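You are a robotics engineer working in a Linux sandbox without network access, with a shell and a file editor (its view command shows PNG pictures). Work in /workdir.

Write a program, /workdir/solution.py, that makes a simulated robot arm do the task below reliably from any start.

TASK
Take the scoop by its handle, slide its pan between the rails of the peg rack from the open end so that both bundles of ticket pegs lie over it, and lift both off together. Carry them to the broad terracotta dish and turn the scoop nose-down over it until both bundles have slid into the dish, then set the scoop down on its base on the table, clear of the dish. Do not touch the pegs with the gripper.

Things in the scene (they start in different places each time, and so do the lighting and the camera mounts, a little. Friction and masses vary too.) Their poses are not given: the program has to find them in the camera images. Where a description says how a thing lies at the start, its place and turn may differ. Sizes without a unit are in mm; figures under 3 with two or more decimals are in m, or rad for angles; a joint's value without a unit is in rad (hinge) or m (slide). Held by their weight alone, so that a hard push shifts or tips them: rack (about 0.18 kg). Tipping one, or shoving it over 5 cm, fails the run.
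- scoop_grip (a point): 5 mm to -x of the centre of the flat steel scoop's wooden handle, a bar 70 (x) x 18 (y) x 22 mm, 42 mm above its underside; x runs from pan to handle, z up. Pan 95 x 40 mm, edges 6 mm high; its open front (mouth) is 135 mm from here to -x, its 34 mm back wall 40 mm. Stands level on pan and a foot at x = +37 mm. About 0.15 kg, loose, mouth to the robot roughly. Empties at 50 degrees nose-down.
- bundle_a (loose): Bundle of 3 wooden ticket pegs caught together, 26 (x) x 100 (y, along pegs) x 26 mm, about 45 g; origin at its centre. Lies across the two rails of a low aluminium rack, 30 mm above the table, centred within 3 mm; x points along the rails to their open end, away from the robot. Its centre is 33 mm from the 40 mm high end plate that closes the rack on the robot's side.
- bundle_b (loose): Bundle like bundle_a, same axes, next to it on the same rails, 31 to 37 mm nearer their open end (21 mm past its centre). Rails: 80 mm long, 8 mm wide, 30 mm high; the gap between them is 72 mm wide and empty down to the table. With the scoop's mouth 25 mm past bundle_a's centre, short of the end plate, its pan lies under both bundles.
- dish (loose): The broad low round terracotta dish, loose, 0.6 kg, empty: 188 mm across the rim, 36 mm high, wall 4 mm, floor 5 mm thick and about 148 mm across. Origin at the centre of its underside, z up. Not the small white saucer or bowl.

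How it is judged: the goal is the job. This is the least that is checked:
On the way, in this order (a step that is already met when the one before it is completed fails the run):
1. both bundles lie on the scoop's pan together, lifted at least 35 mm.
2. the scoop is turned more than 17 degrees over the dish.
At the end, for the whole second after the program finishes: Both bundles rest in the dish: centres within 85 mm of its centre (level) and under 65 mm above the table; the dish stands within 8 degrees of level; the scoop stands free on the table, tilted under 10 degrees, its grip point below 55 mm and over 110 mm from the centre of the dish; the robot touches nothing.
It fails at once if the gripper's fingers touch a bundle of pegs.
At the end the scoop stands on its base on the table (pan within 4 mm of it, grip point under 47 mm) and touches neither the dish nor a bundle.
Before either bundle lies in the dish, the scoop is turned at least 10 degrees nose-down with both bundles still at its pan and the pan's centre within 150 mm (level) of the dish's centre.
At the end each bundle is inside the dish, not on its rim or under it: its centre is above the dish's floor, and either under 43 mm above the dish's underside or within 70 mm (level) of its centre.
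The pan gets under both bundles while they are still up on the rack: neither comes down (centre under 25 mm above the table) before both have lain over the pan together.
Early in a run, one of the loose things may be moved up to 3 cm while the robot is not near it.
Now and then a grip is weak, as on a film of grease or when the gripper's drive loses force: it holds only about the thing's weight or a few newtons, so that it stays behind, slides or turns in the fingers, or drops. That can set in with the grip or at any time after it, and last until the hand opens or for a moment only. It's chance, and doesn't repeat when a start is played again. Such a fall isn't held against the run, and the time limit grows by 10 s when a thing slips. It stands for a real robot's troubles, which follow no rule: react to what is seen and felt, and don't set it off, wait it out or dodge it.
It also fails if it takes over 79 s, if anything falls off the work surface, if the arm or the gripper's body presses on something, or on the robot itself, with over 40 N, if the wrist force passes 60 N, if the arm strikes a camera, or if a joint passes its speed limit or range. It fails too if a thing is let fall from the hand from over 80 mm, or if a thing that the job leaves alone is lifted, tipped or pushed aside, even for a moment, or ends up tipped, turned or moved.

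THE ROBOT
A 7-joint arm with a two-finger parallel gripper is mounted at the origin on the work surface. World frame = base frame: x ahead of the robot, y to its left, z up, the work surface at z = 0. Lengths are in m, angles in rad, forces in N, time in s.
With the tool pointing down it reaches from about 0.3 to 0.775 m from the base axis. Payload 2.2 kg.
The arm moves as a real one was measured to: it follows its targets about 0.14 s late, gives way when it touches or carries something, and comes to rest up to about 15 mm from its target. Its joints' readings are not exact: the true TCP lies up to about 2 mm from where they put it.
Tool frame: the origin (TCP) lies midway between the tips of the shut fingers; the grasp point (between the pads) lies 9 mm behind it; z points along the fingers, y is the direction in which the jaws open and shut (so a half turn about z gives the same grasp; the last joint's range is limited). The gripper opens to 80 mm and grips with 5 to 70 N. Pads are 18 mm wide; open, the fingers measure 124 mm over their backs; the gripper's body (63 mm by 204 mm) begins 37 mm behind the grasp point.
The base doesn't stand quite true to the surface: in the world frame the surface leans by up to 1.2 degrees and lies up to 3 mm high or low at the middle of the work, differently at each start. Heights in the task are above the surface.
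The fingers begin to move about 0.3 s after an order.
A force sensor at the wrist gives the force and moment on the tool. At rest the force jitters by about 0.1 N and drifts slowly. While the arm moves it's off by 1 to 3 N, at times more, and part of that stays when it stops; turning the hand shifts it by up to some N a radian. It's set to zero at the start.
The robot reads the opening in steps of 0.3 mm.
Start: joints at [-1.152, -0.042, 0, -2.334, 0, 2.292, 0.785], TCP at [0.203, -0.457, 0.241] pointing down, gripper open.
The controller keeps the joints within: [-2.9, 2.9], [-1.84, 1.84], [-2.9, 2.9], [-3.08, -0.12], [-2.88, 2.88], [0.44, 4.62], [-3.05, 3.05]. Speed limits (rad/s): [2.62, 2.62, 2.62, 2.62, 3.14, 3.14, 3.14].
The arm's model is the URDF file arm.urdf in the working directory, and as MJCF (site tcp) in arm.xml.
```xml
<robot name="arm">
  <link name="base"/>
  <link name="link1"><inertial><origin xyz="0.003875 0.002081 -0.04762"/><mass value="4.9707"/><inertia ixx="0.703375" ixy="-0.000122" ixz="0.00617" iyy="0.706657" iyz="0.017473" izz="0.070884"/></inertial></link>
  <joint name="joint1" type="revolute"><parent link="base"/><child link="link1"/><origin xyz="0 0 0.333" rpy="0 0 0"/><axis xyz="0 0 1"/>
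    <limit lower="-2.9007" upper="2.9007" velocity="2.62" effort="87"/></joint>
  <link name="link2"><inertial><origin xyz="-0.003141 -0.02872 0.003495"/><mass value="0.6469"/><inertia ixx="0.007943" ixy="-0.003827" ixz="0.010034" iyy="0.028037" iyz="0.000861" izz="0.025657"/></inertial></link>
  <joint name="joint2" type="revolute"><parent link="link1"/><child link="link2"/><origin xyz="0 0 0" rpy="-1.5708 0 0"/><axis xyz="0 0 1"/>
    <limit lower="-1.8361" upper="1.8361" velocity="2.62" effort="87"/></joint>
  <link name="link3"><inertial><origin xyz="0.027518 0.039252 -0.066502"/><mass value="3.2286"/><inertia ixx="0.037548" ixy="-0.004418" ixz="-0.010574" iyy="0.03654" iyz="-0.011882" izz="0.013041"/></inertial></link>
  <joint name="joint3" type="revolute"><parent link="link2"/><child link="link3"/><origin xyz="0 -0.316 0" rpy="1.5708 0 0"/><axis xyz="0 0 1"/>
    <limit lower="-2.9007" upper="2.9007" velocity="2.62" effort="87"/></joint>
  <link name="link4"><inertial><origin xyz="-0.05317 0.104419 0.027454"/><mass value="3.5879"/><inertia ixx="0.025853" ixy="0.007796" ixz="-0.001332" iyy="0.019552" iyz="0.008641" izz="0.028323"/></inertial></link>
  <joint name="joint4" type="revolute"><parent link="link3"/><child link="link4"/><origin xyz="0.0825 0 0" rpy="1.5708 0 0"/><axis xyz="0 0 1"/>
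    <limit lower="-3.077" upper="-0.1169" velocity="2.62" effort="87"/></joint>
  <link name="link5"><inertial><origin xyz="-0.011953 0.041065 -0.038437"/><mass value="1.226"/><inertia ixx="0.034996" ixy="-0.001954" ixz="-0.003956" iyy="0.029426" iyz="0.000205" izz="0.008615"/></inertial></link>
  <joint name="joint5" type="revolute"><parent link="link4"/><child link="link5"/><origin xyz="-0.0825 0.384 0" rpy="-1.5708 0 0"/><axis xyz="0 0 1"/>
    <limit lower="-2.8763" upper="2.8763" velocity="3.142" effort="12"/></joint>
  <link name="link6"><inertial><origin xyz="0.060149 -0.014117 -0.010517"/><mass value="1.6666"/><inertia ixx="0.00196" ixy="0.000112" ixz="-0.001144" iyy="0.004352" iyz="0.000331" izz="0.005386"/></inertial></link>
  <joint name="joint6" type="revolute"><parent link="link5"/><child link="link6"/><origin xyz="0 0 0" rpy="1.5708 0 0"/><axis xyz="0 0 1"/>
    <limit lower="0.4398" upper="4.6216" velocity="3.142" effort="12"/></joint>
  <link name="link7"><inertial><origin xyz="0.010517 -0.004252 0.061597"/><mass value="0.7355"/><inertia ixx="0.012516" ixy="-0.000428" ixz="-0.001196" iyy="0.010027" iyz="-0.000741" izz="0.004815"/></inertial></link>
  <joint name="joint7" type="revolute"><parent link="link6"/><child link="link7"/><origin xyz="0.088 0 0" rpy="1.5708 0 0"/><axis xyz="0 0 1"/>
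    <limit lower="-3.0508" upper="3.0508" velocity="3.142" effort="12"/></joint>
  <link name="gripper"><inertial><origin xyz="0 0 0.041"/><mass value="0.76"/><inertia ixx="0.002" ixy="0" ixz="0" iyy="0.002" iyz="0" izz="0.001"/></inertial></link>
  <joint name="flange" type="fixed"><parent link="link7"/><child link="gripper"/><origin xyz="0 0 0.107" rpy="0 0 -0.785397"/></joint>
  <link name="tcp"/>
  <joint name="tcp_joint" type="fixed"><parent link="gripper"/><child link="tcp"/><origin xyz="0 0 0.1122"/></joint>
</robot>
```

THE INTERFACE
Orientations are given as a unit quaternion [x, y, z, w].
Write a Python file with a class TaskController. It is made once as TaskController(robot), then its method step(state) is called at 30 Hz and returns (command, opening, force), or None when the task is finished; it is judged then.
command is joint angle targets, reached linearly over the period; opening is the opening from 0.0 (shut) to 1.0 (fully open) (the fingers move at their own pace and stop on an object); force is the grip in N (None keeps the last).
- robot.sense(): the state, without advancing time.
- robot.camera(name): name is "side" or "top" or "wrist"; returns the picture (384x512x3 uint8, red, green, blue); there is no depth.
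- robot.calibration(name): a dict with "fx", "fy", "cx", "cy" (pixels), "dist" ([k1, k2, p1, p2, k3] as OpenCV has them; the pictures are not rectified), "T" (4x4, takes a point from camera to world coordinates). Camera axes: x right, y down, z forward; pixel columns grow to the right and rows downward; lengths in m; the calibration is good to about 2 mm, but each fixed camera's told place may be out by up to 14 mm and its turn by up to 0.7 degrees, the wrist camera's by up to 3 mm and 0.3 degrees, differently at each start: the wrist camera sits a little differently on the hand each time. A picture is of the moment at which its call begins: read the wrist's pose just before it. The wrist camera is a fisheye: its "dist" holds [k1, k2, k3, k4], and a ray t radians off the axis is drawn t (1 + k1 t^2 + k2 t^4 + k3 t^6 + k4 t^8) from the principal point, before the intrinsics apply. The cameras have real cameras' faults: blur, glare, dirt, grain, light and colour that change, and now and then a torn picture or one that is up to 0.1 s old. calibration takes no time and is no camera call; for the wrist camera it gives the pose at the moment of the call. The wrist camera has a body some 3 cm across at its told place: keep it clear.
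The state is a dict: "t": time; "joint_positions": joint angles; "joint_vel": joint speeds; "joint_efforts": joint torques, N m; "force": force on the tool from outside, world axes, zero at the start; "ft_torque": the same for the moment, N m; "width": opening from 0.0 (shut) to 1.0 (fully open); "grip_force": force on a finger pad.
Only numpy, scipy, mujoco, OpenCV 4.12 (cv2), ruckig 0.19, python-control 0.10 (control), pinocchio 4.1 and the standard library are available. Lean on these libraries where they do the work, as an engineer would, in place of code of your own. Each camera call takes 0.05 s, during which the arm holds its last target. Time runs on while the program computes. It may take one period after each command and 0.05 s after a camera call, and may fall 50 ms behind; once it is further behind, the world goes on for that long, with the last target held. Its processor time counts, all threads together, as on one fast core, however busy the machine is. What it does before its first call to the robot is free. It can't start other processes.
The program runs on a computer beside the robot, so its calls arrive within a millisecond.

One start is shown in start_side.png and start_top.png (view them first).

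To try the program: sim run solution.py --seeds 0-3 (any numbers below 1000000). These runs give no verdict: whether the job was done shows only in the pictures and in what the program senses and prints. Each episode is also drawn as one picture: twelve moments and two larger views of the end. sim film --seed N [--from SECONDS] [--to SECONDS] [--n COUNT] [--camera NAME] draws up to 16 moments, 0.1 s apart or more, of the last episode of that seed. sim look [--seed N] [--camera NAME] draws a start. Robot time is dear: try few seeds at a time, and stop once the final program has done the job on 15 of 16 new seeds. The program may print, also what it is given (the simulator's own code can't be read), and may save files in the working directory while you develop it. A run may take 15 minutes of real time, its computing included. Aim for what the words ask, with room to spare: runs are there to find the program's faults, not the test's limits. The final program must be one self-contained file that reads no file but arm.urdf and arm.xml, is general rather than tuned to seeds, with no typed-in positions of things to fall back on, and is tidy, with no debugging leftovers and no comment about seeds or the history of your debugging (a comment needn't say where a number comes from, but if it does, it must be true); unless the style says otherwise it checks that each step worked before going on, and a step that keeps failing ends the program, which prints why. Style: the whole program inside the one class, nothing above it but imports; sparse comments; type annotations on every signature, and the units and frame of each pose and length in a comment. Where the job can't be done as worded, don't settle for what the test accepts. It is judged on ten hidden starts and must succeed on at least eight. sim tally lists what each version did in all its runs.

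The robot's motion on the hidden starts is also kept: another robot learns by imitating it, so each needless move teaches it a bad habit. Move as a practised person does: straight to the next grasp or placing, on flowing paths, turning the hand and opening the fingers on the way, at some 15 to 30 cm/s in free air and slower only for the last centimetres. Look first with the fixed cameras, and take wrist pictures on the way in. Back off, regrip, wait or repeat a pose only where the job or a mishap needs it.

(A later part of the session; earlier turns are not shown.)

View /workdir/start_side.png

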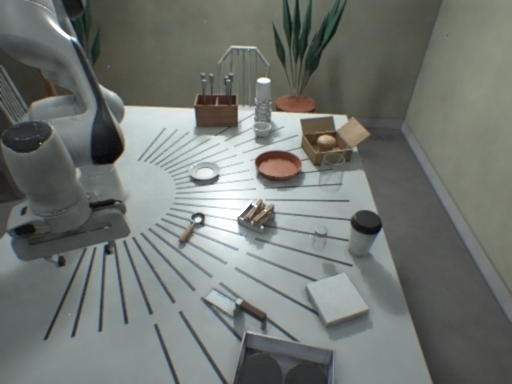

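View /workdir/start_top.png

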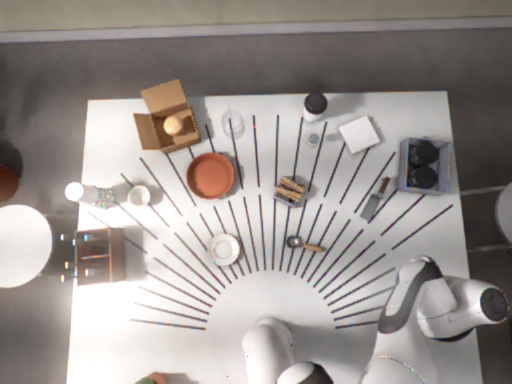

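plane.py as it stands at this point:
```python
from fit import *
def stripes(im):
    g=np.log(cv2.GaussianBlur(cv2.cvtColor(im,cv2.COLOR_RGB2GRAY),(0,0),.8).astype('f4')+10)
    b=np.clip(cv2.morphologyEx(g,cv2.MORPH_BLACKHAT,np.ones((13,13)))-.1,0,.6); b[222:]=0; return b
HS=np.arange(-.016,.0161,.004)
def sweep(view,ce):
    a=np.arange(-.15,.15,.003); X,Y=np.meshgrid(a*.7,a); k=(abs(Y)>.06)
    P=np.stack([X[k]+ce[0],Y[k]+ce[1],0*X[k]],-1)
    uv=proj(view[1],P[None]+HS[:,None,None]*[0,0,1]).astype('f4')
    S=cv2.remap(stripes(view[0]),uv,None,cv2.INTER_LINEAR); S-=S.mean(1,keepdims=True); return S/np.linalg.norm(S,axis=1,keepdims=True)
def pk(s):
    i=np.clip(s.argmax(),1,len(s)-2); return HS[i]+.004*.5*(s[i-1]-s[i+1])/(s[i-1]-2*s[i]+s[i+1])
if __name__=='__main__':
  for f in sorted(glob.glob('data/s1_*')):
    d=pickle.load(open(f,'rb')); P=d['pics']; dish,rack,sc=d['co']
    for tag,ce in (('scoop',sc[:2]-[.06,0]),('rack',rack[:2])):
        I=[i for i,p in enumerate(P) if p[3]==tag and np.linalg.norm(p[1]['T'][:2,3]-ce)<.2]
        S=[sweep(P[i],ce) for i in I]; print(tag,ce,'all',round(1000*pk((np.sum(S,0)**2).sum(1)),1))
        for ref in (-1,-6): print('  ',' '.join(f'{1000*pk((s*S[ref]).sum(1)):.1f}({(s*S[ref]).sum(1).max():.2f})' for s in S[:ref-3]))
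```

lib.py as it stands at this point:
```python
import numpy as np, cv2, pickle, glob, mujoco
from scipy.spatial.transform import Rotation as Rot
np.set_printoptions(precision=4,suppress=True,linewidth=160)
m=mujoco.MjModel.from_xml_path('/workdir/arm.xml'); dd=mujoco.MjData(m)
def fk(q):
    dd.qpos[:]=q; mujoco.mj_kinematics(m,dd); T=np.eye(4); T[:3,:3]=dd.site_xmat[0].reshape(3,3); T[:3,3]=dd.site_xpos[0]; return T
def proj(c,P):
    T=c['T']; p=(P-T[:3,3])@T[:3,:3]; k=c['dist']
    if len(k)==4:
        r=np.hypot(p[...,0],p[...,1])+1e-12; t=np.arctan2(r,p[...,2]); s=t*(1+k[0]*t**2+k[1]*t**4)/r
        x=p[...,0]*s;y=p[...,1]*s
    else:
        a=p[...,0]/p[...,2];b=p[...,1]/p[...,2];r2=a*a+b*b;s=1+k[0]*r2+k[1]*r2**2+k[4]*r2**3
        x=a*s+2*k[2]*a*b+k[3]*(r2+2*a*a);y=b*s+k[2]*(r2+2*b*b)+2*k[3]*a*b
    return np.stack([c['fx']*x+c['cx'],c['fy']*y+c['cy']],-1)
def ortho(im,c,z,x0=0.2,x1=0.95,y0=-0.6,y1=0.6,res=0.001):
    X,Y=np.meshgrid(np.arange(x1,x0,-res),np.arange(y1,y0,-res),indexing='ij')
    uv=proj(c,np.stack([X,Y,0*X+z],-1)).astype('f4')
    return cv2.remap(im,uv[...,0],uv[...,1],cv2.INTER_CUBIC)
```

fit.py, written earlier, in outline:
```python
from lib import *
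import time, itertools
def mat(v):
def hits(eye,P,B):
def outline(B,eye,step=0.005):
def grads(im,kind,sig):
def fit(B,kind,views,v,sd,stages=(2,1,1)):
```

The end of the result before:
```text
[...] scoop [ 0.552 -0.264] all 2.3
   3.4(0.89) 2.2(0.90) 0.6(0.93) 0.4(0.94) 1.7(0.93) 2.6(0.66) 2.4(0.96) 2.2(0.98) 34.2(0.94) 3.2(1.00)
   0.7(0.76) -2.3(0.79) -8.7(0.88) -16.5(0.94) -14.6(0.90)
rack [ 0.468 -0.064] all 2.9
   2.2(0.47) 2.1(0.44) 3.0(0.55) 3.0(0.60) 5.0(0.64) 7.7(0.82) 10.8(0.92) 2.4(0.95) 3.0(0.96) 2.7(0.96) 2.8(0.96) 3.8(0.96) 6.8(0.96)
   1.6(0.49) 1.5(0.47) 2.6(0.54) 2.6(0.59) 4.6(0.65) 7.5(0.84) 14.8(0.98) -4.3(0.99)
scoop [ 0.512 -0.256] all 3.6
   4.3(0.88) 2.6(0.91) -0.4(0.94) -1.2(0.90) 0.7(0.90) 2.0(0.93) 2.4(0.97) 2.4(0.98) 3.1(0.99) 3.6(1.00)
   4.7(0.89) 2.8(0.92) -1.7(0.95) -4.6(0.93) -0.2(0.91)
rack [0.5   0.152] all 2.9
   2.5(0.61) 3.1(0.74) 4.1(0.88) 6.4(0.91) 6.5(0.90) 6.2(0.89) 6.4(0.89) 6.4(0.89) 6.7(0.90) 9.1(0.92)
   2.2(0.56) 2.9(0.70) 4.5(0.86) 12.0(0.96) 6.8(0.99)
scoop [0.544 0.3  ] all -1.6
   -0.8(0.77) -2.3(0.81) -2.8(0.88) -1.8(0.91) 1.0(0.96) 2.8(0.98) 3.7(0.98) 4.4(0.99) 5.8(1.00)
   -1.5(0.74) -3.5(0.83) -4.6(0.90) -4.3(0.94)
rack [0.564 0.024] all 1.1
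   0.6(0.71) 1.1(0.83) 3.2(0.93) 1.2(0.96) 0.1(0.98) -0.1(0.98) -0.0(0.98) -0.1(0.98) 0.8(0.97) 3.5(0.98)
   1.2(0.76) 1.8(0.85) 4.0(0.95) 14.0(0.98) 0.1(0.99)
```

```bash
cd /workdir; cat > lat.py <<'E'
from plane import *
TAU=np.arange(-.02,.12,.005)
def lag(p,tau):
    im,c,st,_=p; c=dict(c); q=st['joint_positions']; c['T']=fk(q-tau*st['joint_vel'])@np.linalg.inv(fk(q))@c['T']; return im,c
for f in sorted(glob.glob('data/s1_*')):
    d=pickle.load(open(f,'rb')); P=d['pics']; dish,rack,sc=d['co']
    for tag,ce in (('scoop',sc[:2]-[.06,0]),('rack',rack[:2])):
        I=[i for i,p in enumerate(P) if p[3]==tag and np.linalg.norm(p[1]['T'][:2,3]-ce)<.25]
        ref=sweep(P[I[-1]],ce); out=[]
        for i in I:
            sp=np.linalg.norm((lag(P[i],.01)[1]['T']-P[i][1]['T'])[:2,3])*100
            if sp<.08: continue
            M=np.array([(sweep(lag(P[i],t),ce)*ref).sum(1) for t in TAU]); k=M.max(1).argmax(); out.append(f'[v{sp:.2f} t{TAU[k]:.3f} h{pk(M[k])*1000:.1f} {M.max():.2f}]')
        print(tag,*out)
E
python lat.py
```

```text
scoop [v0.26 t0.000 h-3.6 0.93] [v0.23 t0.000 h-1.1 0.81] [v0.17 t-0.005 h-2.9 0.92] [v0.10 t-0.005 h-2.1 0.91] [v0.15 t0.000 h-1.2 0.96] [v0.13 t0.000 h-1.3 0.98]
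rack [v0.24 t-0.020 h4.5 0.46] [v0.36 t-0.015 h8.2 0.57] [v0.32 t0.000 h3.9 0.82] [v0.15 t0.010 h-3.5 0.98]
scoop [v0.29 t0.005 h0.7 0.92] [v0.26 t0.005 h-0.7 0.94] [v0.19 t0.000 h0.6 0.93] [v0.11 t0.000 h0.4 0.94]
rack [v0.22 t-0.020 h11.3 0.66] [v0.29 t0.000 h7.7 0.82] [v0.21 t0.010 h0.7 0.95]
scoop [v0.29 t0.000 h4.3 0.88] [v0.25 t0.005 h-0.3 0.93] [v0.19 t0.000 h-0.4 0.94] [v0.11 t-0.005 h1.8 0.92]
rack [v0.24 t0.030 h-3.8 0.60] [v0.24 t0.010 h-0.1 0.65] [v0.24 t0.010 h-0.5 0.75] [v0.24 t0.000 h4.1 0.88] [v0.17 t0.000 h6.4 0.91]
scoop [v0.27 t0.010 h-3.5 0.51] [v0.23 t0.010 h-4.7 0.80] [v0.19 t0.005 h-4.4 0.85] [v0.15 t-0.005 h-0.8 0.88] [v0.12 t-0.005 h-0.3 0.93] [v0.11 t0.000 h1.0 0.96]
rack [v0.27 t-0.010 h3.8 0.74] [v0.24 t-0.015 h7.3 0.85] [v0.24 t-0.005 h7.4 0.94] [v0.14 t0.000 h1.2 0.96]
```

```bash
cd /workdir; cat > surro.py <<'E'
from lib import *
class Arm:
    KQ=np.array([40,30,50,25,35,25,10.]); KX=np.array([400]*3+[15]*3); DQ=np.array([4,6,5,5,3,2,1.]); DX=np.array([37]*3+[2]*3)
    def __init__(s,q,delay=8):
        s.m=mujoco.MjModel.from_xml_path('/workdir/arm.xml'); s.m.opt.timestep=1/600; s.m.opt.noslip_iterations=3
        s.m.dof_frictionloss[:]=[.9,1.5,.6,.8,1.06,.48,.39]; s.d=mujoco.MjData(s.m); s.d.qpos[:]=q; s.c=np.array(q); s.buf=[s.c]*delay; s.load=2.; mujoco.mj_forward(s.m,s.d)
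    def run(s,c,n):
        c0=s.c; J=np.zeros((6,7)); d=s.d
        for i in range(n):
            s.buf.append(c0+(c-c0)*(i+1)/n); u=s.buf.pop(0)
            mujoco.mj_jac(s.m,d,J[:3],J[3:],d.site_xpos[0]-d.site_xmat[0][2::3]*.1122,8); e=u-d.qpos
            d.qfrc_applied[:]=d.qfrc_bias+s.KQ*e-s.DQ*d.qvel+J.T@(s.KX*(J@e)-s.DX*(J@d.qvel))-J[2]*s.load
            mujoco.mj_step(s.m,d)
        s.c=np.array(c)
if __name__=='__main__':
  for f in sorted(glob.glob('data/s1_*'))[:2]:
   for delay in (1,6,12):
    L=pickle.load(open(f,'rb'))['log']; a=Arm(L[0][0]['joint_positions'],delay); E=[]
    for l,n in zip(L[:-1],L[1:]):
        h=int(round((n[0]['t']-l[0]['t'])*600))-20
        if h>0:a.run(a.c,h)
        a.run(l[2],20); E.append(a.d.qpos-n[0]['joint_positions'])
    print(delay,np.sqrt(np.mean(np.square(E),0)))
E
python surro.py; python -c "
from fit import *
o=[]
F=sorted(glob.glob('data/s1_*'))
d=pickle.load(open(F[0],'rb'))
def g(im,c):
    im=cv2.resize(im,None,fx=4,fy=4,interpolation=cv2.INTER_CUBIC)
    return im
for n in ('side',):
  im=g(d[n][0],0)
  for x,y in [(.72,-.165),(.82,-.19),(.78,.19),(.69,.32),(.72,-.34)]:
    for z in np.arange(0,.21,.02):
        p=(proj(d[n+'_c'],np.array([x,y,z]))+.5)*4; cv2.circle(im,tuple(p.astype(int)),3,(255,0,0) if round(z*100)%10==0 else (0,255,0),-1)
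  cv2.imwrite('/tmp/a.png',im[300:1400,900:1700,::-1])
"
```

View /tmp/a.png

```text
1 [0.0112 0.0087 0.0106 0.0094 0.0045 0.0095 0.0117]
6 [0.009  0.0079 0.0088 0.0083 0.0031 0.0068 0.0071]
12 [0.0066 0.0073 0.0066 0.0073 0.0017 0.004  0.0038]
1 [0.007  0.0063 0.0032 0.01   0.0025 0.01   0.0112]
6 [0.0056 0.0058 0.0032 0.0085 0.0019 0.0072 0.0068]
12 [0.0041 0.0056 0.0031 0.0072 0.0015 0.0044 0.0039]
```

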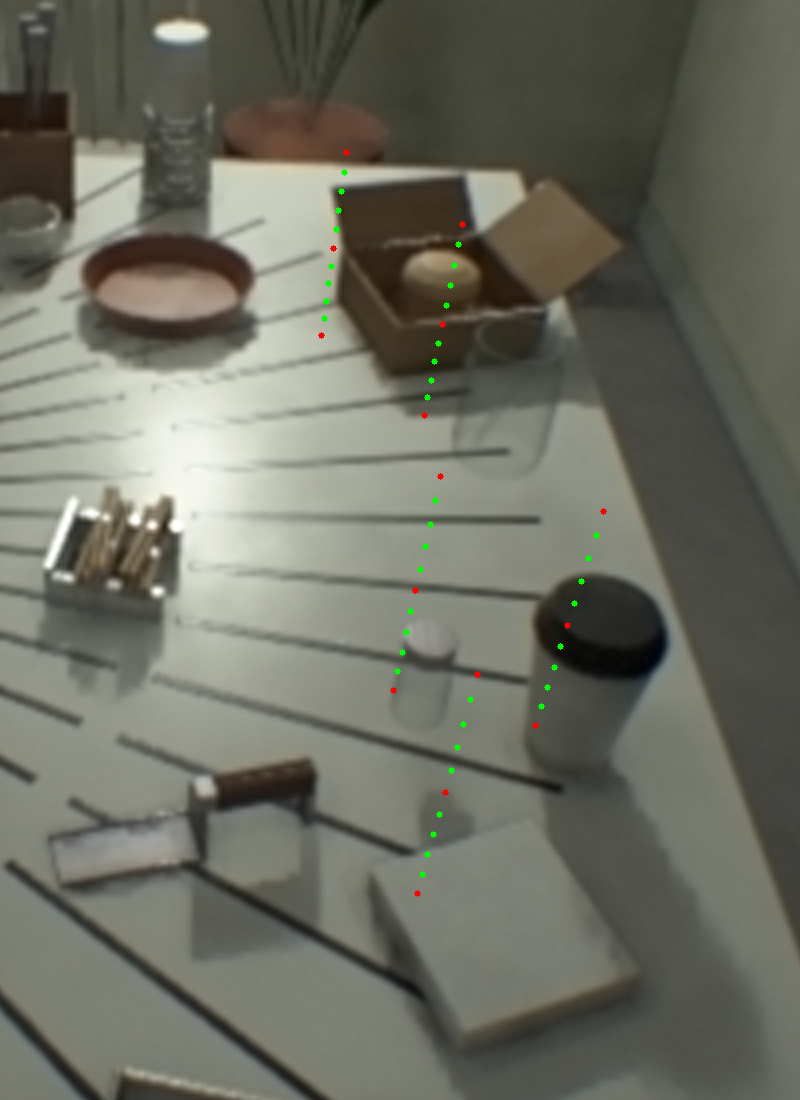

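```bash
cd /workdir; cat > solution.py <<'E'
import itertools
import os
from typing import Any, Callable, Generator, NamedTuple

import cv2
import mujoco
import numpy as np
import ruckig
from scipy.interpolate import CubicSpline
from scipy.spatial.transform import Rotation


class TaskController:
    """Scoops two bundles of pegs off their rack, pours them into the dish, puts the scoop back.

    Units are m, rad, s and N. A pose is [x, y, z, yaw, nose-down pitch, roll] and a frame is
    the same as a 4x4 matrix; both are in the world frame unless a comment says otherwise.
    Scoop frame: origin at the grip point, x from pan to handle, z up.
    Rack frame: origin on the table under bundle_a's centre, x to the open end, z up.
    Hand frame: where the scoop frame lies in a perfect grip.
    """

    Steps = Generator[None, None, Any]

    class Failure(Exception):
        pass

    class Slip(Exception):
        pass

    class View(NamedTuple):
        log: np.ndarray  # logarithm of the RGB picture
        camera: dict
        hand: np.ndarray  # hand frame when it was taken

    class Stroke(NamedTuple):
        start: float
        timing: ruckig.Trajectory
        path: CubicSpline  # change of [hand pose, elbow swivel] along the stroke

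    DT = 1 / 30
    LEAD = 0.055  # s until a new target takes effect
    JOINT_STIFFNESS = np.diag([40.0, 30, 50, 25, 35, 25, 10])  # N m/rad
    JOINT_DAMPING = np.diag([4.0, 6, 5, 5, 3, 2, 1])  # N m s/rad
    FLANGE_STIFFNESS = np.diag([400.0] * 3 + [15.0] * 3)  # N/m and N m/rad
    FLANGE_DAMPING = np.diag([37.0] * 3 + [2.0] * 3)  # N s/m and N m s/rad
    JOINT_FRICTION = np.array([0.9, 1.5, 0.6, 0.8, 1.06, 0.48, 0.39])  # N m

    LEAN = np.radians(12)  # the hand leans over the pan, the wrist camera on that side
    OPEN = 0.65
    GRIP = 60.0
    GRIP_HEIGHT = 0.042  # m, grip point over the scoop's underside
    CARRY_HEIGHT = 0.10  # m, scoop's underside over the table
    MOUTH = np.array([-0.135, 0, -0.042])  # m, scoop frame
    HAND_ROW = 228  # the hand fills wrist pictures below this pixel row

    # Boxes [low corner, high corner] in m, in the scoop frame and the rack frame.
    PAN = np.array([[[-135, -20, -42], [-40, 20, -40]], [[-135, -21, -42], [-40, -19, -36]],
                    [[-135, 19, -42], [-40, 21, -36]], [[-40, -21, -42], [-38, 21, -8]],
                    [[-38, -8, -11], [-27, 8, 10]]]) / 1000
    HANDLE = np.array([[[-27, -8, -10], [40, 8, 10]]]) / 1000
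    RACK = np.array([[[-30, 36, 0], [55, 44, 30]], [[-30, -44, 0], [55, -36, 30]],
                     [[-36, -44, 0], [-30, 44, 40]]]) / 1000
    BUNDLES = np.array([[[-12, -48, 33], [12, 48, 51]], [[22, -48, 33], [46, 48, 51]]]) / 1000

    CELL = 0.004  # m, cell of the plan maps
    YAWS = np.radians(np.arange(-36, 37, 6))
    HEIGHTS = np.arange(-0.016, 0.0161, 0.004)  # m, world z that the table may have

    def __init__(self, robot: Any) -> None:
        cv2.setNumThreads(1)
        self.robot = robot
        beside = os.path.join(os.path.dirname(os.path.abspath(__file__)), "arm.xml")
        self.model = mujoco.MjModel.from_xml_path(beside if os.path.exists(beside) else "arm.xml")
        self.data = mujoco.MjData(self.model)
        self.random = np.random.default_rng(0)
        self.tcp = self._frame([0, 0, 0, 0, self.LEAN, 0]) @ np.diag([-1.0, 1, -1, 1])  # hand frame
        self.tcp[:3, 3] = 0.009 * self.tcp[:3, 2]
        self.kernels = [self._kernels(yaw) for yaw in self.YAWS]
        self.job = self._job()
        self.state: dict = {}
        self.strokes: list[TaskController.Stroke] = []
        self.opening, self.force = 1.0, self.GRIP
        self.hold = np.eye(4)  # scoop frame in the hand frame
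        self.trim = np.zeros(7)  # N m, integral term
        self.extra_lead = self.next_look = self.last_time = 0.0

    def step(self, state: dict) -> tuple[np.ndarray, float, float] | None:
        self.state = state
        try:
            next(self.job)
        except StopIteration:
            return None
        except self.Failure as failure:
            print(f"Stopped at {state['t']:.1f} s: {failure}")
            return None
        return self._servo(), self.opening, self.force

    # ---- The job ----

    def _job(self) -> Steps:
        self.joints = np.array(self.state["joint_positions"])
        self.origin = np.append(self._pose(self._hand()), 0.0)  # hand pose and elbow swivel
        self.origin[3] = self.origin[3] % (2 * np.pi) - 2 * np.pi
        self.goal = self.origin.copy()
        self._survey()
        yield
        yield from self._pick()
        yield from self._load()
        yield from self._pour()
        yield from self._put_back()

    def _pick(self) -> Steps:
        def above(height: float) -> np.ndarray:
            return self.scoop + [0, 0, height, 0, 0, 0]

        self.opening = self.OPEN
        end = self._move([above(0.10)], speed=0.28, spin=1.9)
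        yield from self._wait(end - 1.2)
        sightings: list = []
        while self._now() < end - 0.55 or len(sightings) < 2:
            if self._now() > end + 2:
                raise self.Failure("the wrist camera does not find the scoop")
            yield from self._sight_scoop(sightings)
            self._steer(above(0.10), end)
        end = self._move([above(0)], speed=0.11, start=end - 0.5)
        while self._now() < end - 0.5:
            yield from self._sight_scoop(sightings)
            self._steer(above(0), end)
        yield from self._wait(self._end() - 0.25)
        self.opening = 0.0
        deadline = self._now() + 2
        while self.state["grip_force"] < 0.6 * self.GRIP and self._now() < deadline:
            yield
        yield from self._wait(self._now() + 0.05)
        held = self._pose(np.linalg.inv(self._hand()) @ self._frame(self.scoop))
        self.hold = self._frame(held * [1, 0, 1, 0, 1, 0])

    def _load(self) -> Steps:
        def mouth(x: float, z: float, pitch: float) -> np.ndarray:
            # x, z: m in the rack frame; pitch: degrees nose-down.
            return self._hand_for(self._frame(self.rack), x, z, np.radians(pitch))

        end = self._move([self.goal[:6] + [0, 0, self.CARRY_HEIGHT, 0, 0, 0]], speed=0.22)
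        end = self._move([mouth(0.045, self.CARRY_HEIGHT, 0)], speed=0.22, start=end - 0.5)
        sightings: list = []
        while self._now() < end - 0.3 or len(sightings) < 3:
            if self._now() > end + 2:
                raise self.Failure("the wrist camera does not find the rack")
            yield from self._sight_rack(sightings)
            self._steer(mouth(0.045, self.CARRY_HEIGHT, 0), end)
        end = self._move([mouth(0.066, 0.055, 14), mouth(0.066, 0.022, 20), mouth(0.048, 0.009, 17),
                          mouth(0.015, 0.008, 9), mouth(-0.021, 0.009, 2)], speed=0.11, spin=0.6)
        yield from self._watch(end - 0.1)
        end = self._move([mouth(-0.020, 0.030, -2), mouth(-0.017, 0.050, -4)], speed=0.08)
        end = self._move([mouth(-0.012, self.CARRY_HEIGHT + 0.01, -4)], speed=0.16, start=end - 0.45)
        yield from self._watch(end - 0.45)

    def _pour(self) -> Steps:
        def mouth(x: float, z: float, pitch: float) -> np.ndarray:
            # x: m from the dish's centre away from the robot; z: m over the table; pitch: degrees.
            yaw = np.arctan2(self.dish[1], self.dish[0])
            return self._hand_for(self._frame([*self.dish, self.rack[2], yaw, 0, 0]), x, z, np.radians(pitch))

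        end = self._move([mouth(0.015, self.CARRY_HEIGHT, -4)], speed=0.2, spin=0.8, ramp=0.45)
        sightings: list = []
        while self._now() < end - 0.5 or len(sightings) < 2:
            if self._now() > end + 2:
                raise self.Failure("the wrist camera does not find the dish")
            yield from self._sight_dish(sightings)
            self._steer(mouth(0.015, self.CARRY_HEIGHT, -4), end)
        end = self._move([mouth(0.018, 0.06, 14), mouth(0.022, 0.046, 32), mouth(0.03, 0.048, 52)],
                         speed=0.15, spin=0.6, start=end - 0.45)
        yield from self._watch(end)
        end = self._move([mouth(0.03, 0.085, 35), mouth(0.0, self.CARRY_HEIGHT + 0.01, 0)], speed=0.2, spin=1.1)
        yield from self._watch(end - 0.6)

    def _put_back(self) -> Steps:
        def above(height: float) -> np.ndarray:
            return self._pose(self._frame(self.scoop + [0, 0, height, 0, 0, 0]) @ np.linalg.inv(self.hold))

        end = self._move([above(self.CARRY_HEIGHT)], speed=0.28)
        end = self._move([above(0.01)], speed=0.18, start=end - 0.45)
        end = self._move([above(-0.001)], speed=0.03, start=end - 0.3)
        yield from self._watch(end - 0.1)
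        self.opening = self.OPEN
        deadline = self._now() + 2
        while self.state["width"] < 0.4 and self._now() < deadline:
            yield
        yield from self._watch(self._move([above(0.07)], speed=0.2))

    def _hand_for(self, place: np.ndarray, x: float, z: float, pitch: float) -> np.ndarray:
        """Hand pose that puts the scoop's mouth at (x, 0, z), in m in the frame place."""
        scoop = place @ self._frame([x, 0, z, 0, pitch, 0]) @ self._frame([*-self.MOUTH, 0, 0, 0])
        return self._pose(scoop @ np.linalg.inv(self.hold))

    # ---- Motion ----

    def _now(self) -> float:
        return self.state["t"]

    def _end(self) -> float:
        return max([self._now()] + [s.start + s.timing.duration for s in self.strokes])

    def _wait(self, until: float) -> Steps:
        while self._now() < until:
            yield

    def _watch(self, until: float) -> Steps:
        while self._now() < until:
            if self.next_look <= self._now() < until - 0.1:
                yield from self._look()
            yield

    def _move(self, poses: list[np.ndarray], speed: float, spin: float = 1.2,
              start: float = 0.0, ramp: float = 0.3) -> float:
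        """Adds a stroke through the hand poses; strokes that overlap in time blend. Returns its end."""
        points = [self.goal]
        for pose in poses:
            # The elbow swings out where the last joint alone would run out of range.
            twist = pose[3] - np.arctan2(pose[1], pose[0])
            points.append(np.append(pose, np.clip(2.0 * (twist - 0.52), 0, 1.0)))
        legs = np.diff(points, axis=0)
        times = np.maximum(np.linalg.norm(legs[:, :3], axis=1) / speed, np.abs(legs[:, 3:]).max(1) / spin)
        knots = np.append(0, np.cumsum(times + 1e-3))
        request, timing = ruckig.InputParameter(1), ruckig.Trajectory(1)
        request.current_position, request.target_position = [0.0], [knots[-1]]
        request.max_velocity, request.max_acceleration, request.max_jerk = [1.0], [1 / ramp], [2 / ramp**2]
        ruckig.Ruckig(1).calculate(request, timing)
        start = max(start, self._now() + self.LEAD)
        self.strokes.append(self.Stroke(start, timing, CubicSpline(knots, points - self.goal, bc_type="natural")))
        self.goal = points[-1]
        return start + timing.duration

    def _steer(self, pose: np.ndarray, end: float) -> None:
        """Bends the motion under way towards a corrected hand pose, by the time end if it can."""
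        change = pose - self.goal[:6]
        size = max(np.linalg.norm(change[:3]), 0.1 * np.abs(change[3:]).max())
        if size > 0.001:
            speed = min(size / max(end - self._now() - 0.5, 0.1), 0.1)
            self._move([pose], speed, spin=10 * speed, ramp=0.25)

    def _planned(self, time: float) -> np.ndarray:
        plan = self.origin.copy()
        for start, timing, path in self.strokes:
            plan += path(timing.at_time(np.clip(time - start, 0, timing.duration))[0][0])
        return plan

    def _servo(self) -> np.ndarray:
        """Joint targets that make the soft, sticky arm follow the plan."""
        now, span = self._now(), 0.04
        self.joints = self._inverse(self._planned(now), self.joints)
        lead = now + self.LEAD + self.extra_lead
        before, target, after = (self._inverse(self._planned(lead + k * span), self.joints) for k in (-1, 0, 1))
        velocity, acceleration = (after - before) / (2 * span), (after - 2 * target + before) / span**2
        tcp = self._forward(target)
        jacobian, inertia = self._jacobian(tcp[:3, 3] - 0.1122 * tcp[:3, 2]), np.zeros(7)
        mujoco.mj_forward(self.model, self.data)
        mujoco.mj_mulM(self.model, self.data, inertia, acceleration)
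        stiffness = self.JOINT_STIFFNESS + jacobian.T @ self.FLANGE_STIFFNESS @ jacobian
        damping = self.JOINT_DAMPING + jacobian.T @ self.FLANGE_DAMPING @ jacobian
        error = self.joints - self.state["joint_positions"]
        self.trim += 3.0 * min(now - self.last_time, 0.1) * stiffness @ error
        self.trim = np.clip(self.trim, -[4, 7, 4, 5, 1.5, 1.5, 0.6] if False else -self.TRIM_LIMIT, self.TRIM_LIMIT)
        self.last_time = now
        torque = inertia + damping @ velocity + self.JOINT_FRICTION * np.tanh(velocity / 0.02) + self.trim
        command = target + 0.8 * error + np.linalg.solve(stiffness, torque)
        return np.clip(command, self.model.jnt_range[:, 0] + 0.03, self.model.jnt_range[:, 1] - 0.03)

    TRIM_LIMIT = np.array([3, 6, 3, 4, 1.5, 1.5, 0.6])

    def _forward(self, joints: np.ndarray) -> np.ndarray:
        self.data.qpos[:] = joints
        mujoco.mj_kinematics(self.model, self.data)
        tcp = np.eye(4)
        tcp[:3, :3], tcp[:3, 3] = self.data.site_xmat[0].reshape(3, 3), self.data.site_xpos[0]
        return tcp

    def _jacobian(self, point: np.ndarray) -> np.ndarray:
        jacobian = np.zeros((6, 7))
        mujoco.mj_comPos(self.model, self.data)
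        mujoco.mj_jac(self.model, self.data, jacobian[:3], jacobian[3:], point, self.model.site_bodyid[0])
        return jacobian

    def _inverse(self, plan: np.ndarray, joints: np.ndarray) -> np.ndarray:
        target = self._frame(plan) @ self.tcp
        for _ in range(3):
            tcp = self._forward(joints)
            turn = cv2.Rodrigues(target[:3, :3] @ tcp[:3, :3].T)[0].ravel()
            rows = np.vstack([self._jacobian(tcp[:3, 3]), 0.02 * np.eye(7)[2]])
            error = np.concatenate([target[:3, 3] - tcp[:3, 3], turn, [0.02 * (plan[6] - joints[2])]])
            joints = joints + np.linalg.solve(rows.T @ rows + 1e-6 * np.eye(7), rows.T @ error)
        return joints

    def _hand(self) -> np.ndarray:
        return self._forward(self.state["joint_positions"]) @ np.linalg.inv(self.tcp)

    @staticmethod
    def _frame(pose: np.ndarray | list) -> np.ndarray:
        frame = np.eye(4)
        frame[:3, :3] = Rotation.from_euler("ZYX", [pose[3], -pose[4], pose[5]]).as_matrix()
        frame[:3, 3] = pose[:3]
        return frame

    @staticmethod
    def _pose(frame: np.ndarray) -> np.ndarray:
        return np.append(frame[:3, 3], Rotation.from_matrix(frame[:3, :3]).as_euler("ZYX") * [1, -1, 1])

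    # ---- Pictures ----

    def _picture(self, name: str, count: int = 1) -> View:
        camera, hand = self.robot.calibration(name), self._hand()
        image = sum(self.robot.camera(name).astype(np.float32) for _ in range(count)) / count
        self.state = self.robot.sense()
        return self.View(np.log(image + 8), camera, hand)

    def _look(self) -> Steps:
        yield from self._wait(self.next_look)
        # The target stands still during the picture, so it is sent half that time ahead.
        self.extra_lead = 0.025
        yield
        self.extra_lead, self.next_look = 0.0, self._now() + 0.19
        return self._picture("wrist")

    @staticmethod
    def _project(camera: dict, points: np.ndarray) -> np.ndarray:
        """Pixels of points in m, world frame; written out since OpenCV's version is slow for maps."""
        x, y, z = np.moveaxis((points - camera["T"][:3, 3]) @ camera["T"][:3, :3], -1, 0).astype(np.float32)
        k = [float(value) for value in camera["dist"]]
        if len(k) == 4:
            radius = np.hypot(x, y) + 1e-9
            angle = np.arctan2(radius, z)
            scale = angle * np.polyval(np.float32(k[::-1] + [1]), angle**2) / radius
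            x, y = x * scale, y * scale
        else:
            x, y = x / z, y / z
            square = x * x + y * y
            scale = np.polyval(np.float32([k[4], k[1], k[0], 1]), square)
            x, y = (x * scale + 2 * k[2] * x * y + k[3] * (square + 2 * x * x),
                    y * scale + 2 * k[3] * x * y + k[2] * (square + 2 * y * y))
        return np.stack([camera["fx"] * x + camera["cx"], camera["fy"] * y + camera["cy"]], -1).astype(np.float32)

    def _grid(self, centre: np.ndarray | list, half_x: float, half_y: float) -> np.ndarray:
        axes = [c + np.arange(-round(h / self.CELL), round(h / self.CELL) + 1) * self.CELL
                for c, h in zip(centre, (half_x, half_y))]
        return np.stack(np.meshgrid(*axes, indexing="ij"), -1)

    def _plan_map(self, view: View, grid: np.ndarray, height: float) -> np.ndarray:
        """The picture laid on the level plane at height (m, world z), white-balanced on the table."""
        pixels = self._project(view.camera, np.dstack([grid, np.full(grid.shape[:2], height)]))
        plan = cv2.remap(view.log, pixels, None, cv2.INTER_LINEAR, borderMode=cv2.BORDER_REPLICATE)
        if len(view.camera["dist"]) == 4:
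            hidden = (pixels[..., 1] > self.HAND_ROW + 12) | (pixels[..., 1] < 0)
        else:
            hidden = np.zeros(grid.shape[:2], bool)
        seen = plan[::2, ::2][~hidden[::2, ::2]]
        if len(seen):
            plan -= np.median(seen[seen[:, 2] >= np.median(seen[:, 2])], 0)
        plan[hidden] = 0
        return plan

    def _kernels(self, yaw: float) -> dict[str, np.ndarray]:
        x, y = np.moveaxis(self._grid([0, 0], 0.152, 0.152) @ self._frame([0, 0, 0, yaw, 0, 0])[:2, :2], -1, 0)

        def box(low: float, high: float, half: float, side: float = 0.0) -> np.ndarray:
            # m, in the thing's own frame
            inside = np.minimum(np.minimum(x - low, high - x), half - np.abs(y - side))
            return np.clip(inside / self.CELL + 0.5, 0, 1)

        def mean(weights: np.ndarray, reach: int) -> np.ndarray:
            middle = len(weights) // 2
            window = slice(middle - reach, middle + reach + 1)
            return (weights[window, window] / weights.sum()).astype(np.float32)

        radius = np.hypot(x, y)
        pegs_rim = box(-0.04, 0.07, 0.075) - box(-0.018, 0.052, 0.055)
        pan_rim = box(-0.15, -0.06, 0.036) - box(-0.138, -0.06, 0.023)
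        return {"dish": mean(1.0 * (radius < 0.092), 30) - mean(1.0 * (np.abs(radius - 0.107) < 0.009), 30),
                "pegs": mean(box(-0.013, 0.047, 0.05), 27) - 1.5 * mean(pegs_rim, 27),
                "pan": mean(box(-0.135, -0.06, 0.017), 38) - mean(pan_rim, 38),
                "handle": mean(box(-0.03, 0.04, 0.009), 16),
                "left": mean(box(-0.03, 0.04, 0.006, 0.025), 16),
                "right": mean(box(-0.03, 0.04, 0.006, -0.025), 16),
                "behind": mean(box(0.046, 0.06, 0.009), 16)}

    @staticmethod
    def _filter(plan: np.ndarray, kernel: np.ndarray) -> np.ndarray:
        return cv2.filter2D(plan, -1, kernel, borderType=cv2.BORDER_CONSTANT)

    @staticmethod
    def _terracotta(plan: np.ndarray) -> np.ndarray:
        return np.clip((plan[..., 0] - 1.5 * plan[..., 1] + 0.5 * plan[..., 2]) / 0.25, 0, 1)

    def _dish_scores(self, view: View, grid: np.ndarray) -> np.ndarray:
        return self._filter(self._terracotta(self._plan_map(view, grid, 0.034)), self.kernels[0]["dish"])[None]

    def _rack_scores(self, view: View, grid: np.ndarray) -> np.ndarray:
        plan = cv2.GaussianBlur(self._plan_map(view, grid, 0.048), (0, 0), 1)
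        wood = np.clip((plan[..., 0] - plan[..., 2]) / 0.4, 0, 1) * (1 - self._terracotta(plan))
        return np.array([self._filter(wood, kernels["pegs"]) for kernels in self.kernels])

    def _scoop_scores(self, view: View, grid: np.ndarray) -> np.ndarray:
        high = self._plan_map(view, grid, 0.046)
        table = cv2.medianBlur(np.clip(128 + 40 * high.mean(-1), 0, 255).astype(np.uint8), 41)
        dark = np.clip((table.astype(np.float32) - 128) / 40 - high.mean(-1), 0, 1)
        wood = dark * (0.5 + np.clip(cv2.GaussianBlur(high[..., 0] - high[..., 1], (0, 0), 0.8) / 0.3, 0, 1))
        low = cv2.morphologyEx(self._plan_map(view, grid, 0.003).mean(-1), cv2.MORPH_CLOSE, np.ones((3, 3)))
        scores = []
        for kernels in self.kernels:
            around = np.max([self._filter(wood, kernels[name]) for name in ("left", "right", "behind")], 0)
            pan = np.minimum(np.abs(self._filter(low, kernels["pan"])), 0.4)
            scores.append(self._filter(wood, kernels["handle"]) - around + pan)
        return np.array(scores)

    def _best(self, scores: np.ndarray, grid: np.ndarray, allowed: np.ndarray) -> tuple[np.ndarray, float]:
        """World x, y (m) and yaw (rad) of the highest score, and that score."""
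        turn, row, column = np.unravel_index(np.where(allowed, scores, -np.inf).argmax(), scores.shape)
        return np.append(grid[row, column], self.YAWS[turn]), scores[turn, row, column]

    @staticmethod
    def _near(grid: np.ndarray, point: np.ndarray | list, radius: float) -> np.ndarray:
        return np.linalg.norm(grid - point[:2], axis=-1) < radius

    def _survey(self) -> None:
        """Rough places of all three things, from the fixed cameras."""
        top, side = self._picture("top", 2), self._picture("side")
        grid = self._grid([0.53, 0], 0.29, 0.55)
        free = self._near(grid, [0, 0], 0.78) & ~self._near(grid, [0, 0], 0.36)
        dish, dish_score = self._best(self._dish_scores(top, grid), grid, free)
        free &= ~self._near(grid, dish, 0.14)
        rack, rack_score = self._best(self._rack_scores(top, grid), grid, free)
        free &= ~self._near(grid, rack, 0.11)
        # The two cameras disagree by up to a few cm, so the side's votes are spread that far.
        spread = cv2.getStructuringElement(cv2.MORPH_ELLIPSE, (15, 15))
        votes = np.array([cv2.dilate(scores, spread) for scores in self._scoop_scores(side, grid)])
        scoop, scoop_score = self._best(self._scoop_scores(top, grid) + votes, grid, free)
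        self.scores = dish_score, rack_score, scoop_score
        self.dish = dish[:2]  # m, world x and y
        self.rack = np.array([*rack[:2], 0, rack[2], 0, 0])
        self.scoop = np.array([*scoop[:2], self.GRIP_HEIGHT, scoop[2], 0, 0])

    # ---- Fine measurement with the wrist camera ----

    def _stripes(self, view: View, centre: np.ndarray) -> np.ndarray:
        """The table's markings on either side of centre, laid on each of the trial heights."""
        grey = cv2.GaussianBlur(view.log[..., 1], (0, 0), 0.8)
        marks = np.clip(cv2.morphologyEx(grey, cv2.MORPH_BLACKHAT, np.ones((13, 13))) - 0.1, 0, 0.6)
        marks[self.HAND_ROW - 6:] = 0
        grid = self._grid(centre, 0.09, 0.16)
        points = grid[np.abs(grid[..., 1] - centre[1]) > 0.07]
        layers = np.array([np.column_stack([points, np.full(len(points), z)]) for z in self.HEIGHTS])
        pixels = self._project(view.camera, layers)
        samples = cv2.remap(marks, pixels, None, cv2.INTER_LINEAR)
        samples -= samples.mean(1, keepdims=True)
        return samples / (np.linalg.norm(samples, axis=1, keepdims=True) + 1e-6)

    def _table_height(self, stripes: list[np.ndarray]) -> float:
        """World z (m) at which the markings of all pictures agree, pulled weakly towards zero."""
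        agreement = (np.sum(stripes, 0)**2).sum(1) - 300 * self.HEIGHTS**2
        fine = np.linspace(-0.012, 0.012, 97)
        return fine[CubicSpline(self.HEIGHTS, agreement)(fine).argmax()]

    @staticmethod
    def _depth(eye: np.ndarray, points: np.ndarray, boxes: np.ndarray) -> np.ndarray:
        """Share of the way from the eye to each point at which a box is first hit."""
        rays = (points - eye)[:, None] + 1e-12
        one, other = (boxes[:, 0] - eye) / rays, (boxes[:, 1] - eye) / rays
        enter, leave = np.minimum(one, other).max(-1), np.maximum(one, other).min(-1)
        return np.where((enter < leave) & (enter > 0), enter, np.inf).min(-1)

    def _outline(self, boxes: np.ndarray, eye: np.ndarray) -> tuple[np.ndarray, np.ndarray]:
        """Points on the outline of the boxes as seen from eye, and a point just outside each."""
        points, outward = [], []
        for box, along, ends in itertools.product(boxes, range(3), itertools.product((0, 1), repeat=2)):
            across = [(along + 1) % 3, (along + 2) % 3]
            corner, normal = box[0].copy(), np.zeros(3)
            corner[across], normal[across] = box[ends, across], 2 * np.array(ends) - 1
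            facing = ((eye - corner) * normal)[across] > 0
            count = round((box[1, along] - box[0, along]) / 0.005)
            if facing[0] != facing[1] and count:
                edge = np.tile(corner, (count, 1))
                edge[:, along] += (np.arange(count) + 0.5) / count * (box[1, along] - box[0, along])
                out = np.zeros(3)
                out[across] = (corner - eye)[across[::-1]] * [1, -1]
                points.append(edge)
                outward.append(np.tile(0.001 * np.sign(out @ normal) * out / np.linalg.norm(out), (count, 1)))
        points = np.concatenate(points)
        outside = points + np.concatenate(outward)
        keep = np.isinf(self._depth(eye, outside, boxes))
        return points[keep], outside[keep]

    def _edges(self, camera: dict, pose: np.ndarray, metal: np.ndarray, wood: np.ndarray,
               cover: Callable | None = None) -> tuple[np.ndarray, np.ndarray, np.ndarray]:
        """A model's visible edge points (m, its own frame), their pixel normals, and which are wood."""
        frame = self._frame(pose)
        eye = self._apply(np.linalg.inv(frame), camera["T"][:3, 3])
        both = np.concatenate([metal, wood])
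        rim, rim_outside = self._outline(both, eye)
        grain, grain_outside = self._outline(wood, eye)
        shown = self._depth(eye, grain, metal) > 0.97
        points, outside = np.concatenate([rim, grain[shown]]), np.concatenate([rim_outside, grain_outside[shown]])
        wooden = np.arange(len(points)) >= len(rim)
        pixels = self._project(camera, self._apply(frame, points))
        normals = self._project(camera, self._apply(frame, outside)) - pixels
        keep = (pixels[:, 1] > 3) & (pixels[:, 1] < self.HAND_ROW + 12)
        if cover:
            keep &= ~cover(self._apply(frame, points))
        return points[keep], (normals / np.linalg.norm(normals, axis=1, keepdims=True))[keep], wooden[keep]

    @staticmethod
    def _apply(frame: np.ndarray, points: np.ndarray) -> np.ndarray:
        return points @ frame[:3, :3].T + frame[:3, 3]

    def _gradients(self, view: View, blur: float) -> np.ndarray:
        """Per pixel: x and y slope of brightness, then of woodiness."""
        log = view.log[:self.HAND_ROW + 20]
        planes = [cv2.GaussianBlur(plane, (0, 0), blur) for plane in (log[..., 1], log[..., 2] - log[..., 0])]
        return cv2.merge([cv2.Sobel(plane, -1, dx, 1 - dx, scale=blur / 8) for plane in planes for dx in (1, 0)])

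    @staticmethod
    def _edge_score(gradients: np.ndarray, pixels: np.ndarray, normals: np.ndarray, wooden: np.ndarray) -> np.ndarray:
        weights = np.hstack([normals * ~wooden[:, None], 2 * normals * wooden[:, None]]).astype(np.float32)
        slope = np.einsum("hpc,pc->hp", cv2.remap(gradients, pixels, None, cv2.INTER_LINEAR), weights)
        slope = np.where(wooden, slope, np.maximum(slope, -0.6 * slope))
        return (slope / (np.abs(slope) + 0.08)).mean(1)

    def _fit(self, view: View, pose: np.ndarray, spread: list[float], metal: np.ndarray, wood: np.ndarray,
             cover: Callable | None = None) -> tuple[np.ndarray, float]:
        """Moves a model by about spread (per pose entry) until its edges lie on the picture's."""
        points, normals, wooden = self._edges(view.camera, pose, metal, wood, cover)
        if len(points) < 30:
            return pose, 0.0
        pixels, *nudged = (self._project(view.camera, self._apply(self._frame(pose + nudge), points)).ravel()
                           for nudge in np.vstack([np.zeros(6), 1e-3 * np.eye(6)]))
        slopes, gradients = (nudged - pixels) * 1e3, self._gradients(view, 1.3)
        best, spread = np.zeros(6), np.array(spread)
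        for count in (500, 200, 150, 100):
            trials = best + spread * self.random.standard_normal((count, 6))
            trials[0] = best
            moved = pixels + np.einsum("hk,kp->hp", trials.astype(np.float32), slopes)
            scores = self._edge_score(gradients, moved.reshape(count, -1, 2), normals, wooden)
            best, spread = trials[scores.argmax()], 0.45 * spread
        return pose + best, scores.max()

    def _sight_scoop(self, sightings: list) -> Steps:
        view = yield from self._look()
        if not sightings:
            self.stripes, self.patch = [], self.scoop[:2] - [0.06, 0]
        grid = self._grid(self.scoop[:2] - [0.04, 0], 0.18, 0.14)
        found, score = self._best(self._scoop_scores(view, grid), grid, self._near(grid, self.scoop, 0.07))
        self.stripes.append(self._stripes(view, self.patch))
        self.scoop[2] = self._table_height(self.stripes) + self.GRIP_HEIGHT
        yield
        pose, fit = self._fit(view, np.array([*found[:2], self.scoop[2], found[2], 0, 0]),
                              [0.004, 0.003, 0, 0.05, 0, 0], self.PAN, self.HANDLE)
        self.dbg = "scoop", found, score, pose, fit
        if score > 0.2 and fit > 0.25:
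            sightings.append(pose)
            self.scoop[[0, 1, 3]] = np.median(sightings[-3:], 0)[[0, 1, 3]]

    def _sight_rack(self, sightings: list) -> Steps:
        view = yield from self._look()
        eye = view.camera["T"][:3, 3]
        if np.linalg.norm(eye[:2] - self.rack[:2]) > 0.22 or eye[2] < 0.16:
            return
        if not sightings:
            self.stripes, self.patch = [], self.rack[:2] + [0.04, 0]
        grid = self._grid(self.rack[:2] + [0.015, 0], 0.14, 0.15)
        found, score = self._best(self._rack_scores(view, grid), grid, self._near(grid, self.rack, 0.07))
        self.stripes.append(self._stripes(view, self.patch))
        self.rack[2] = self._table_height(self.stripes)
        yield
        scoop = np.linalg.inv(view.hand @ self.hold)

        def cover(points: np.ndarray) -> np.ndarray:
            grown = self.PAN + [[-0.004], [0.004]]
            return np.isfinite(self._depth(self._apply(scoop, eye), self._apply(scoop, points), grown))

        pose = np.array([*found[:2], self.rack[2], found[2], 0, 0])
        pose, fit = self._fit(view, pose, [0.005, 0.005, 0, 0.09, 0, 0], self.RACK, self.BUNDLES, cover)
        self.dbg = "rack", found, score, pose, fit
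        if score > 0.25 and fit > 0.2:
            sightings.append(pose)
            self.rack[[0, 1, 3]] = np.median(sightings[-3:], 0)[[0, 1, 3]]

    def _sight_dish(self, sightings: list) -> Steps:
        view = yield from self._look()
        if np.linalg.norm(view.camera["T"][:2, 3] - self.dish) > 0.27:
            return
        grid = self._grid(self.dish, 0.19, 0.19)
        found, score = self._best(self._dish_scores(view, grid), grid, self._near(grid, self.dish, 0.07))
        self.dbg = "dish", found, score
        if score > 0.35:
            sightings.append(found[:2])
            self.dish = np.median(sightings[-3:], 0)
E
sed -i 's/-\[4, 7, 4, 5, 1.5, 1.5, 0.6\] if False else //' solution.py
cat > off.py <<'E'
# offline: perception on recorded survey data, servo on the surrogate arm
from lib import *
import time, solution, fit as F
from surro import Arm
TC=solution.TaskController
class Fake:
    def __init__(s,d): s.d=d; s.n=0
    def calibration(s,n): return s.d[n+'_c']
    def camera(s,n): s.n+=1; return s.d[n][s.n%2]
    def sense(s): return s.st
def drain(g):
    try:
        while 1: next(g)
    except StopIteration as e: return e.value
def view(c,p):
    c.state=p[2]; return c.View(np.log(p[0].astype('f4')+8),p[1],c._hand())
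if __name__=='__main__':
  for f in sorted(glob.glob('data/s0_*')):
    d=pickle.load(open(f,'rb')); r=Fake(d); c=TC(r); c.state=r.st=d['st']; t=time.process_time(); c._survey(); print(c.dish,c.rack[[0,1,3]],c.scoop[[0,1,3]],np.round(c.scores,2),round(time.process_time()-t,2))
  o=[]
  for f in sorted(glob.glob('data/s1_*')):
    d=pickle.load(open(f,'rb')); r=Fake(d); c=TC(r); c.state=r.st=d['log'][0][0]; c._survey(); col=[]
    for tag in ('scoop','rack','dish'):
        S=[]; P=[p for p in d['pics'] if p[3]==tag]
        for p in (P[-13:-3] if tag=='scoop' else P[:-7]):
            def look(): return view(c,p); yield
            c._look=look; c.dbg=None; t=time.process_time(); drain(getattr(c,'_sight_'+tag)(S))
            if c.dbg: print(*[np.round(x,4) if not isinstance(x,str) else x for x in c.dbg],p[1]['T'][:3,3].round(2),round(time.process_time()-t,3))
        if tag=='scoop': col.append(F.draw(*P[-1][:2],[np.r_[c.PAN,c.HANDLE]],c.scoop,half=(48,85)))
        if tag=='rack': col.append(F.draw(*P[-1][:2],[c.RACK,c.BUNDLES],c.rack,z=4,half=(60,55)))
    o.append(np.vstack(col))
  cv2.imwrite('/tmp/a.png',np.hstack(o)[...,::-1])
E
OMP_NUM_THREADS=1 python off.py
```

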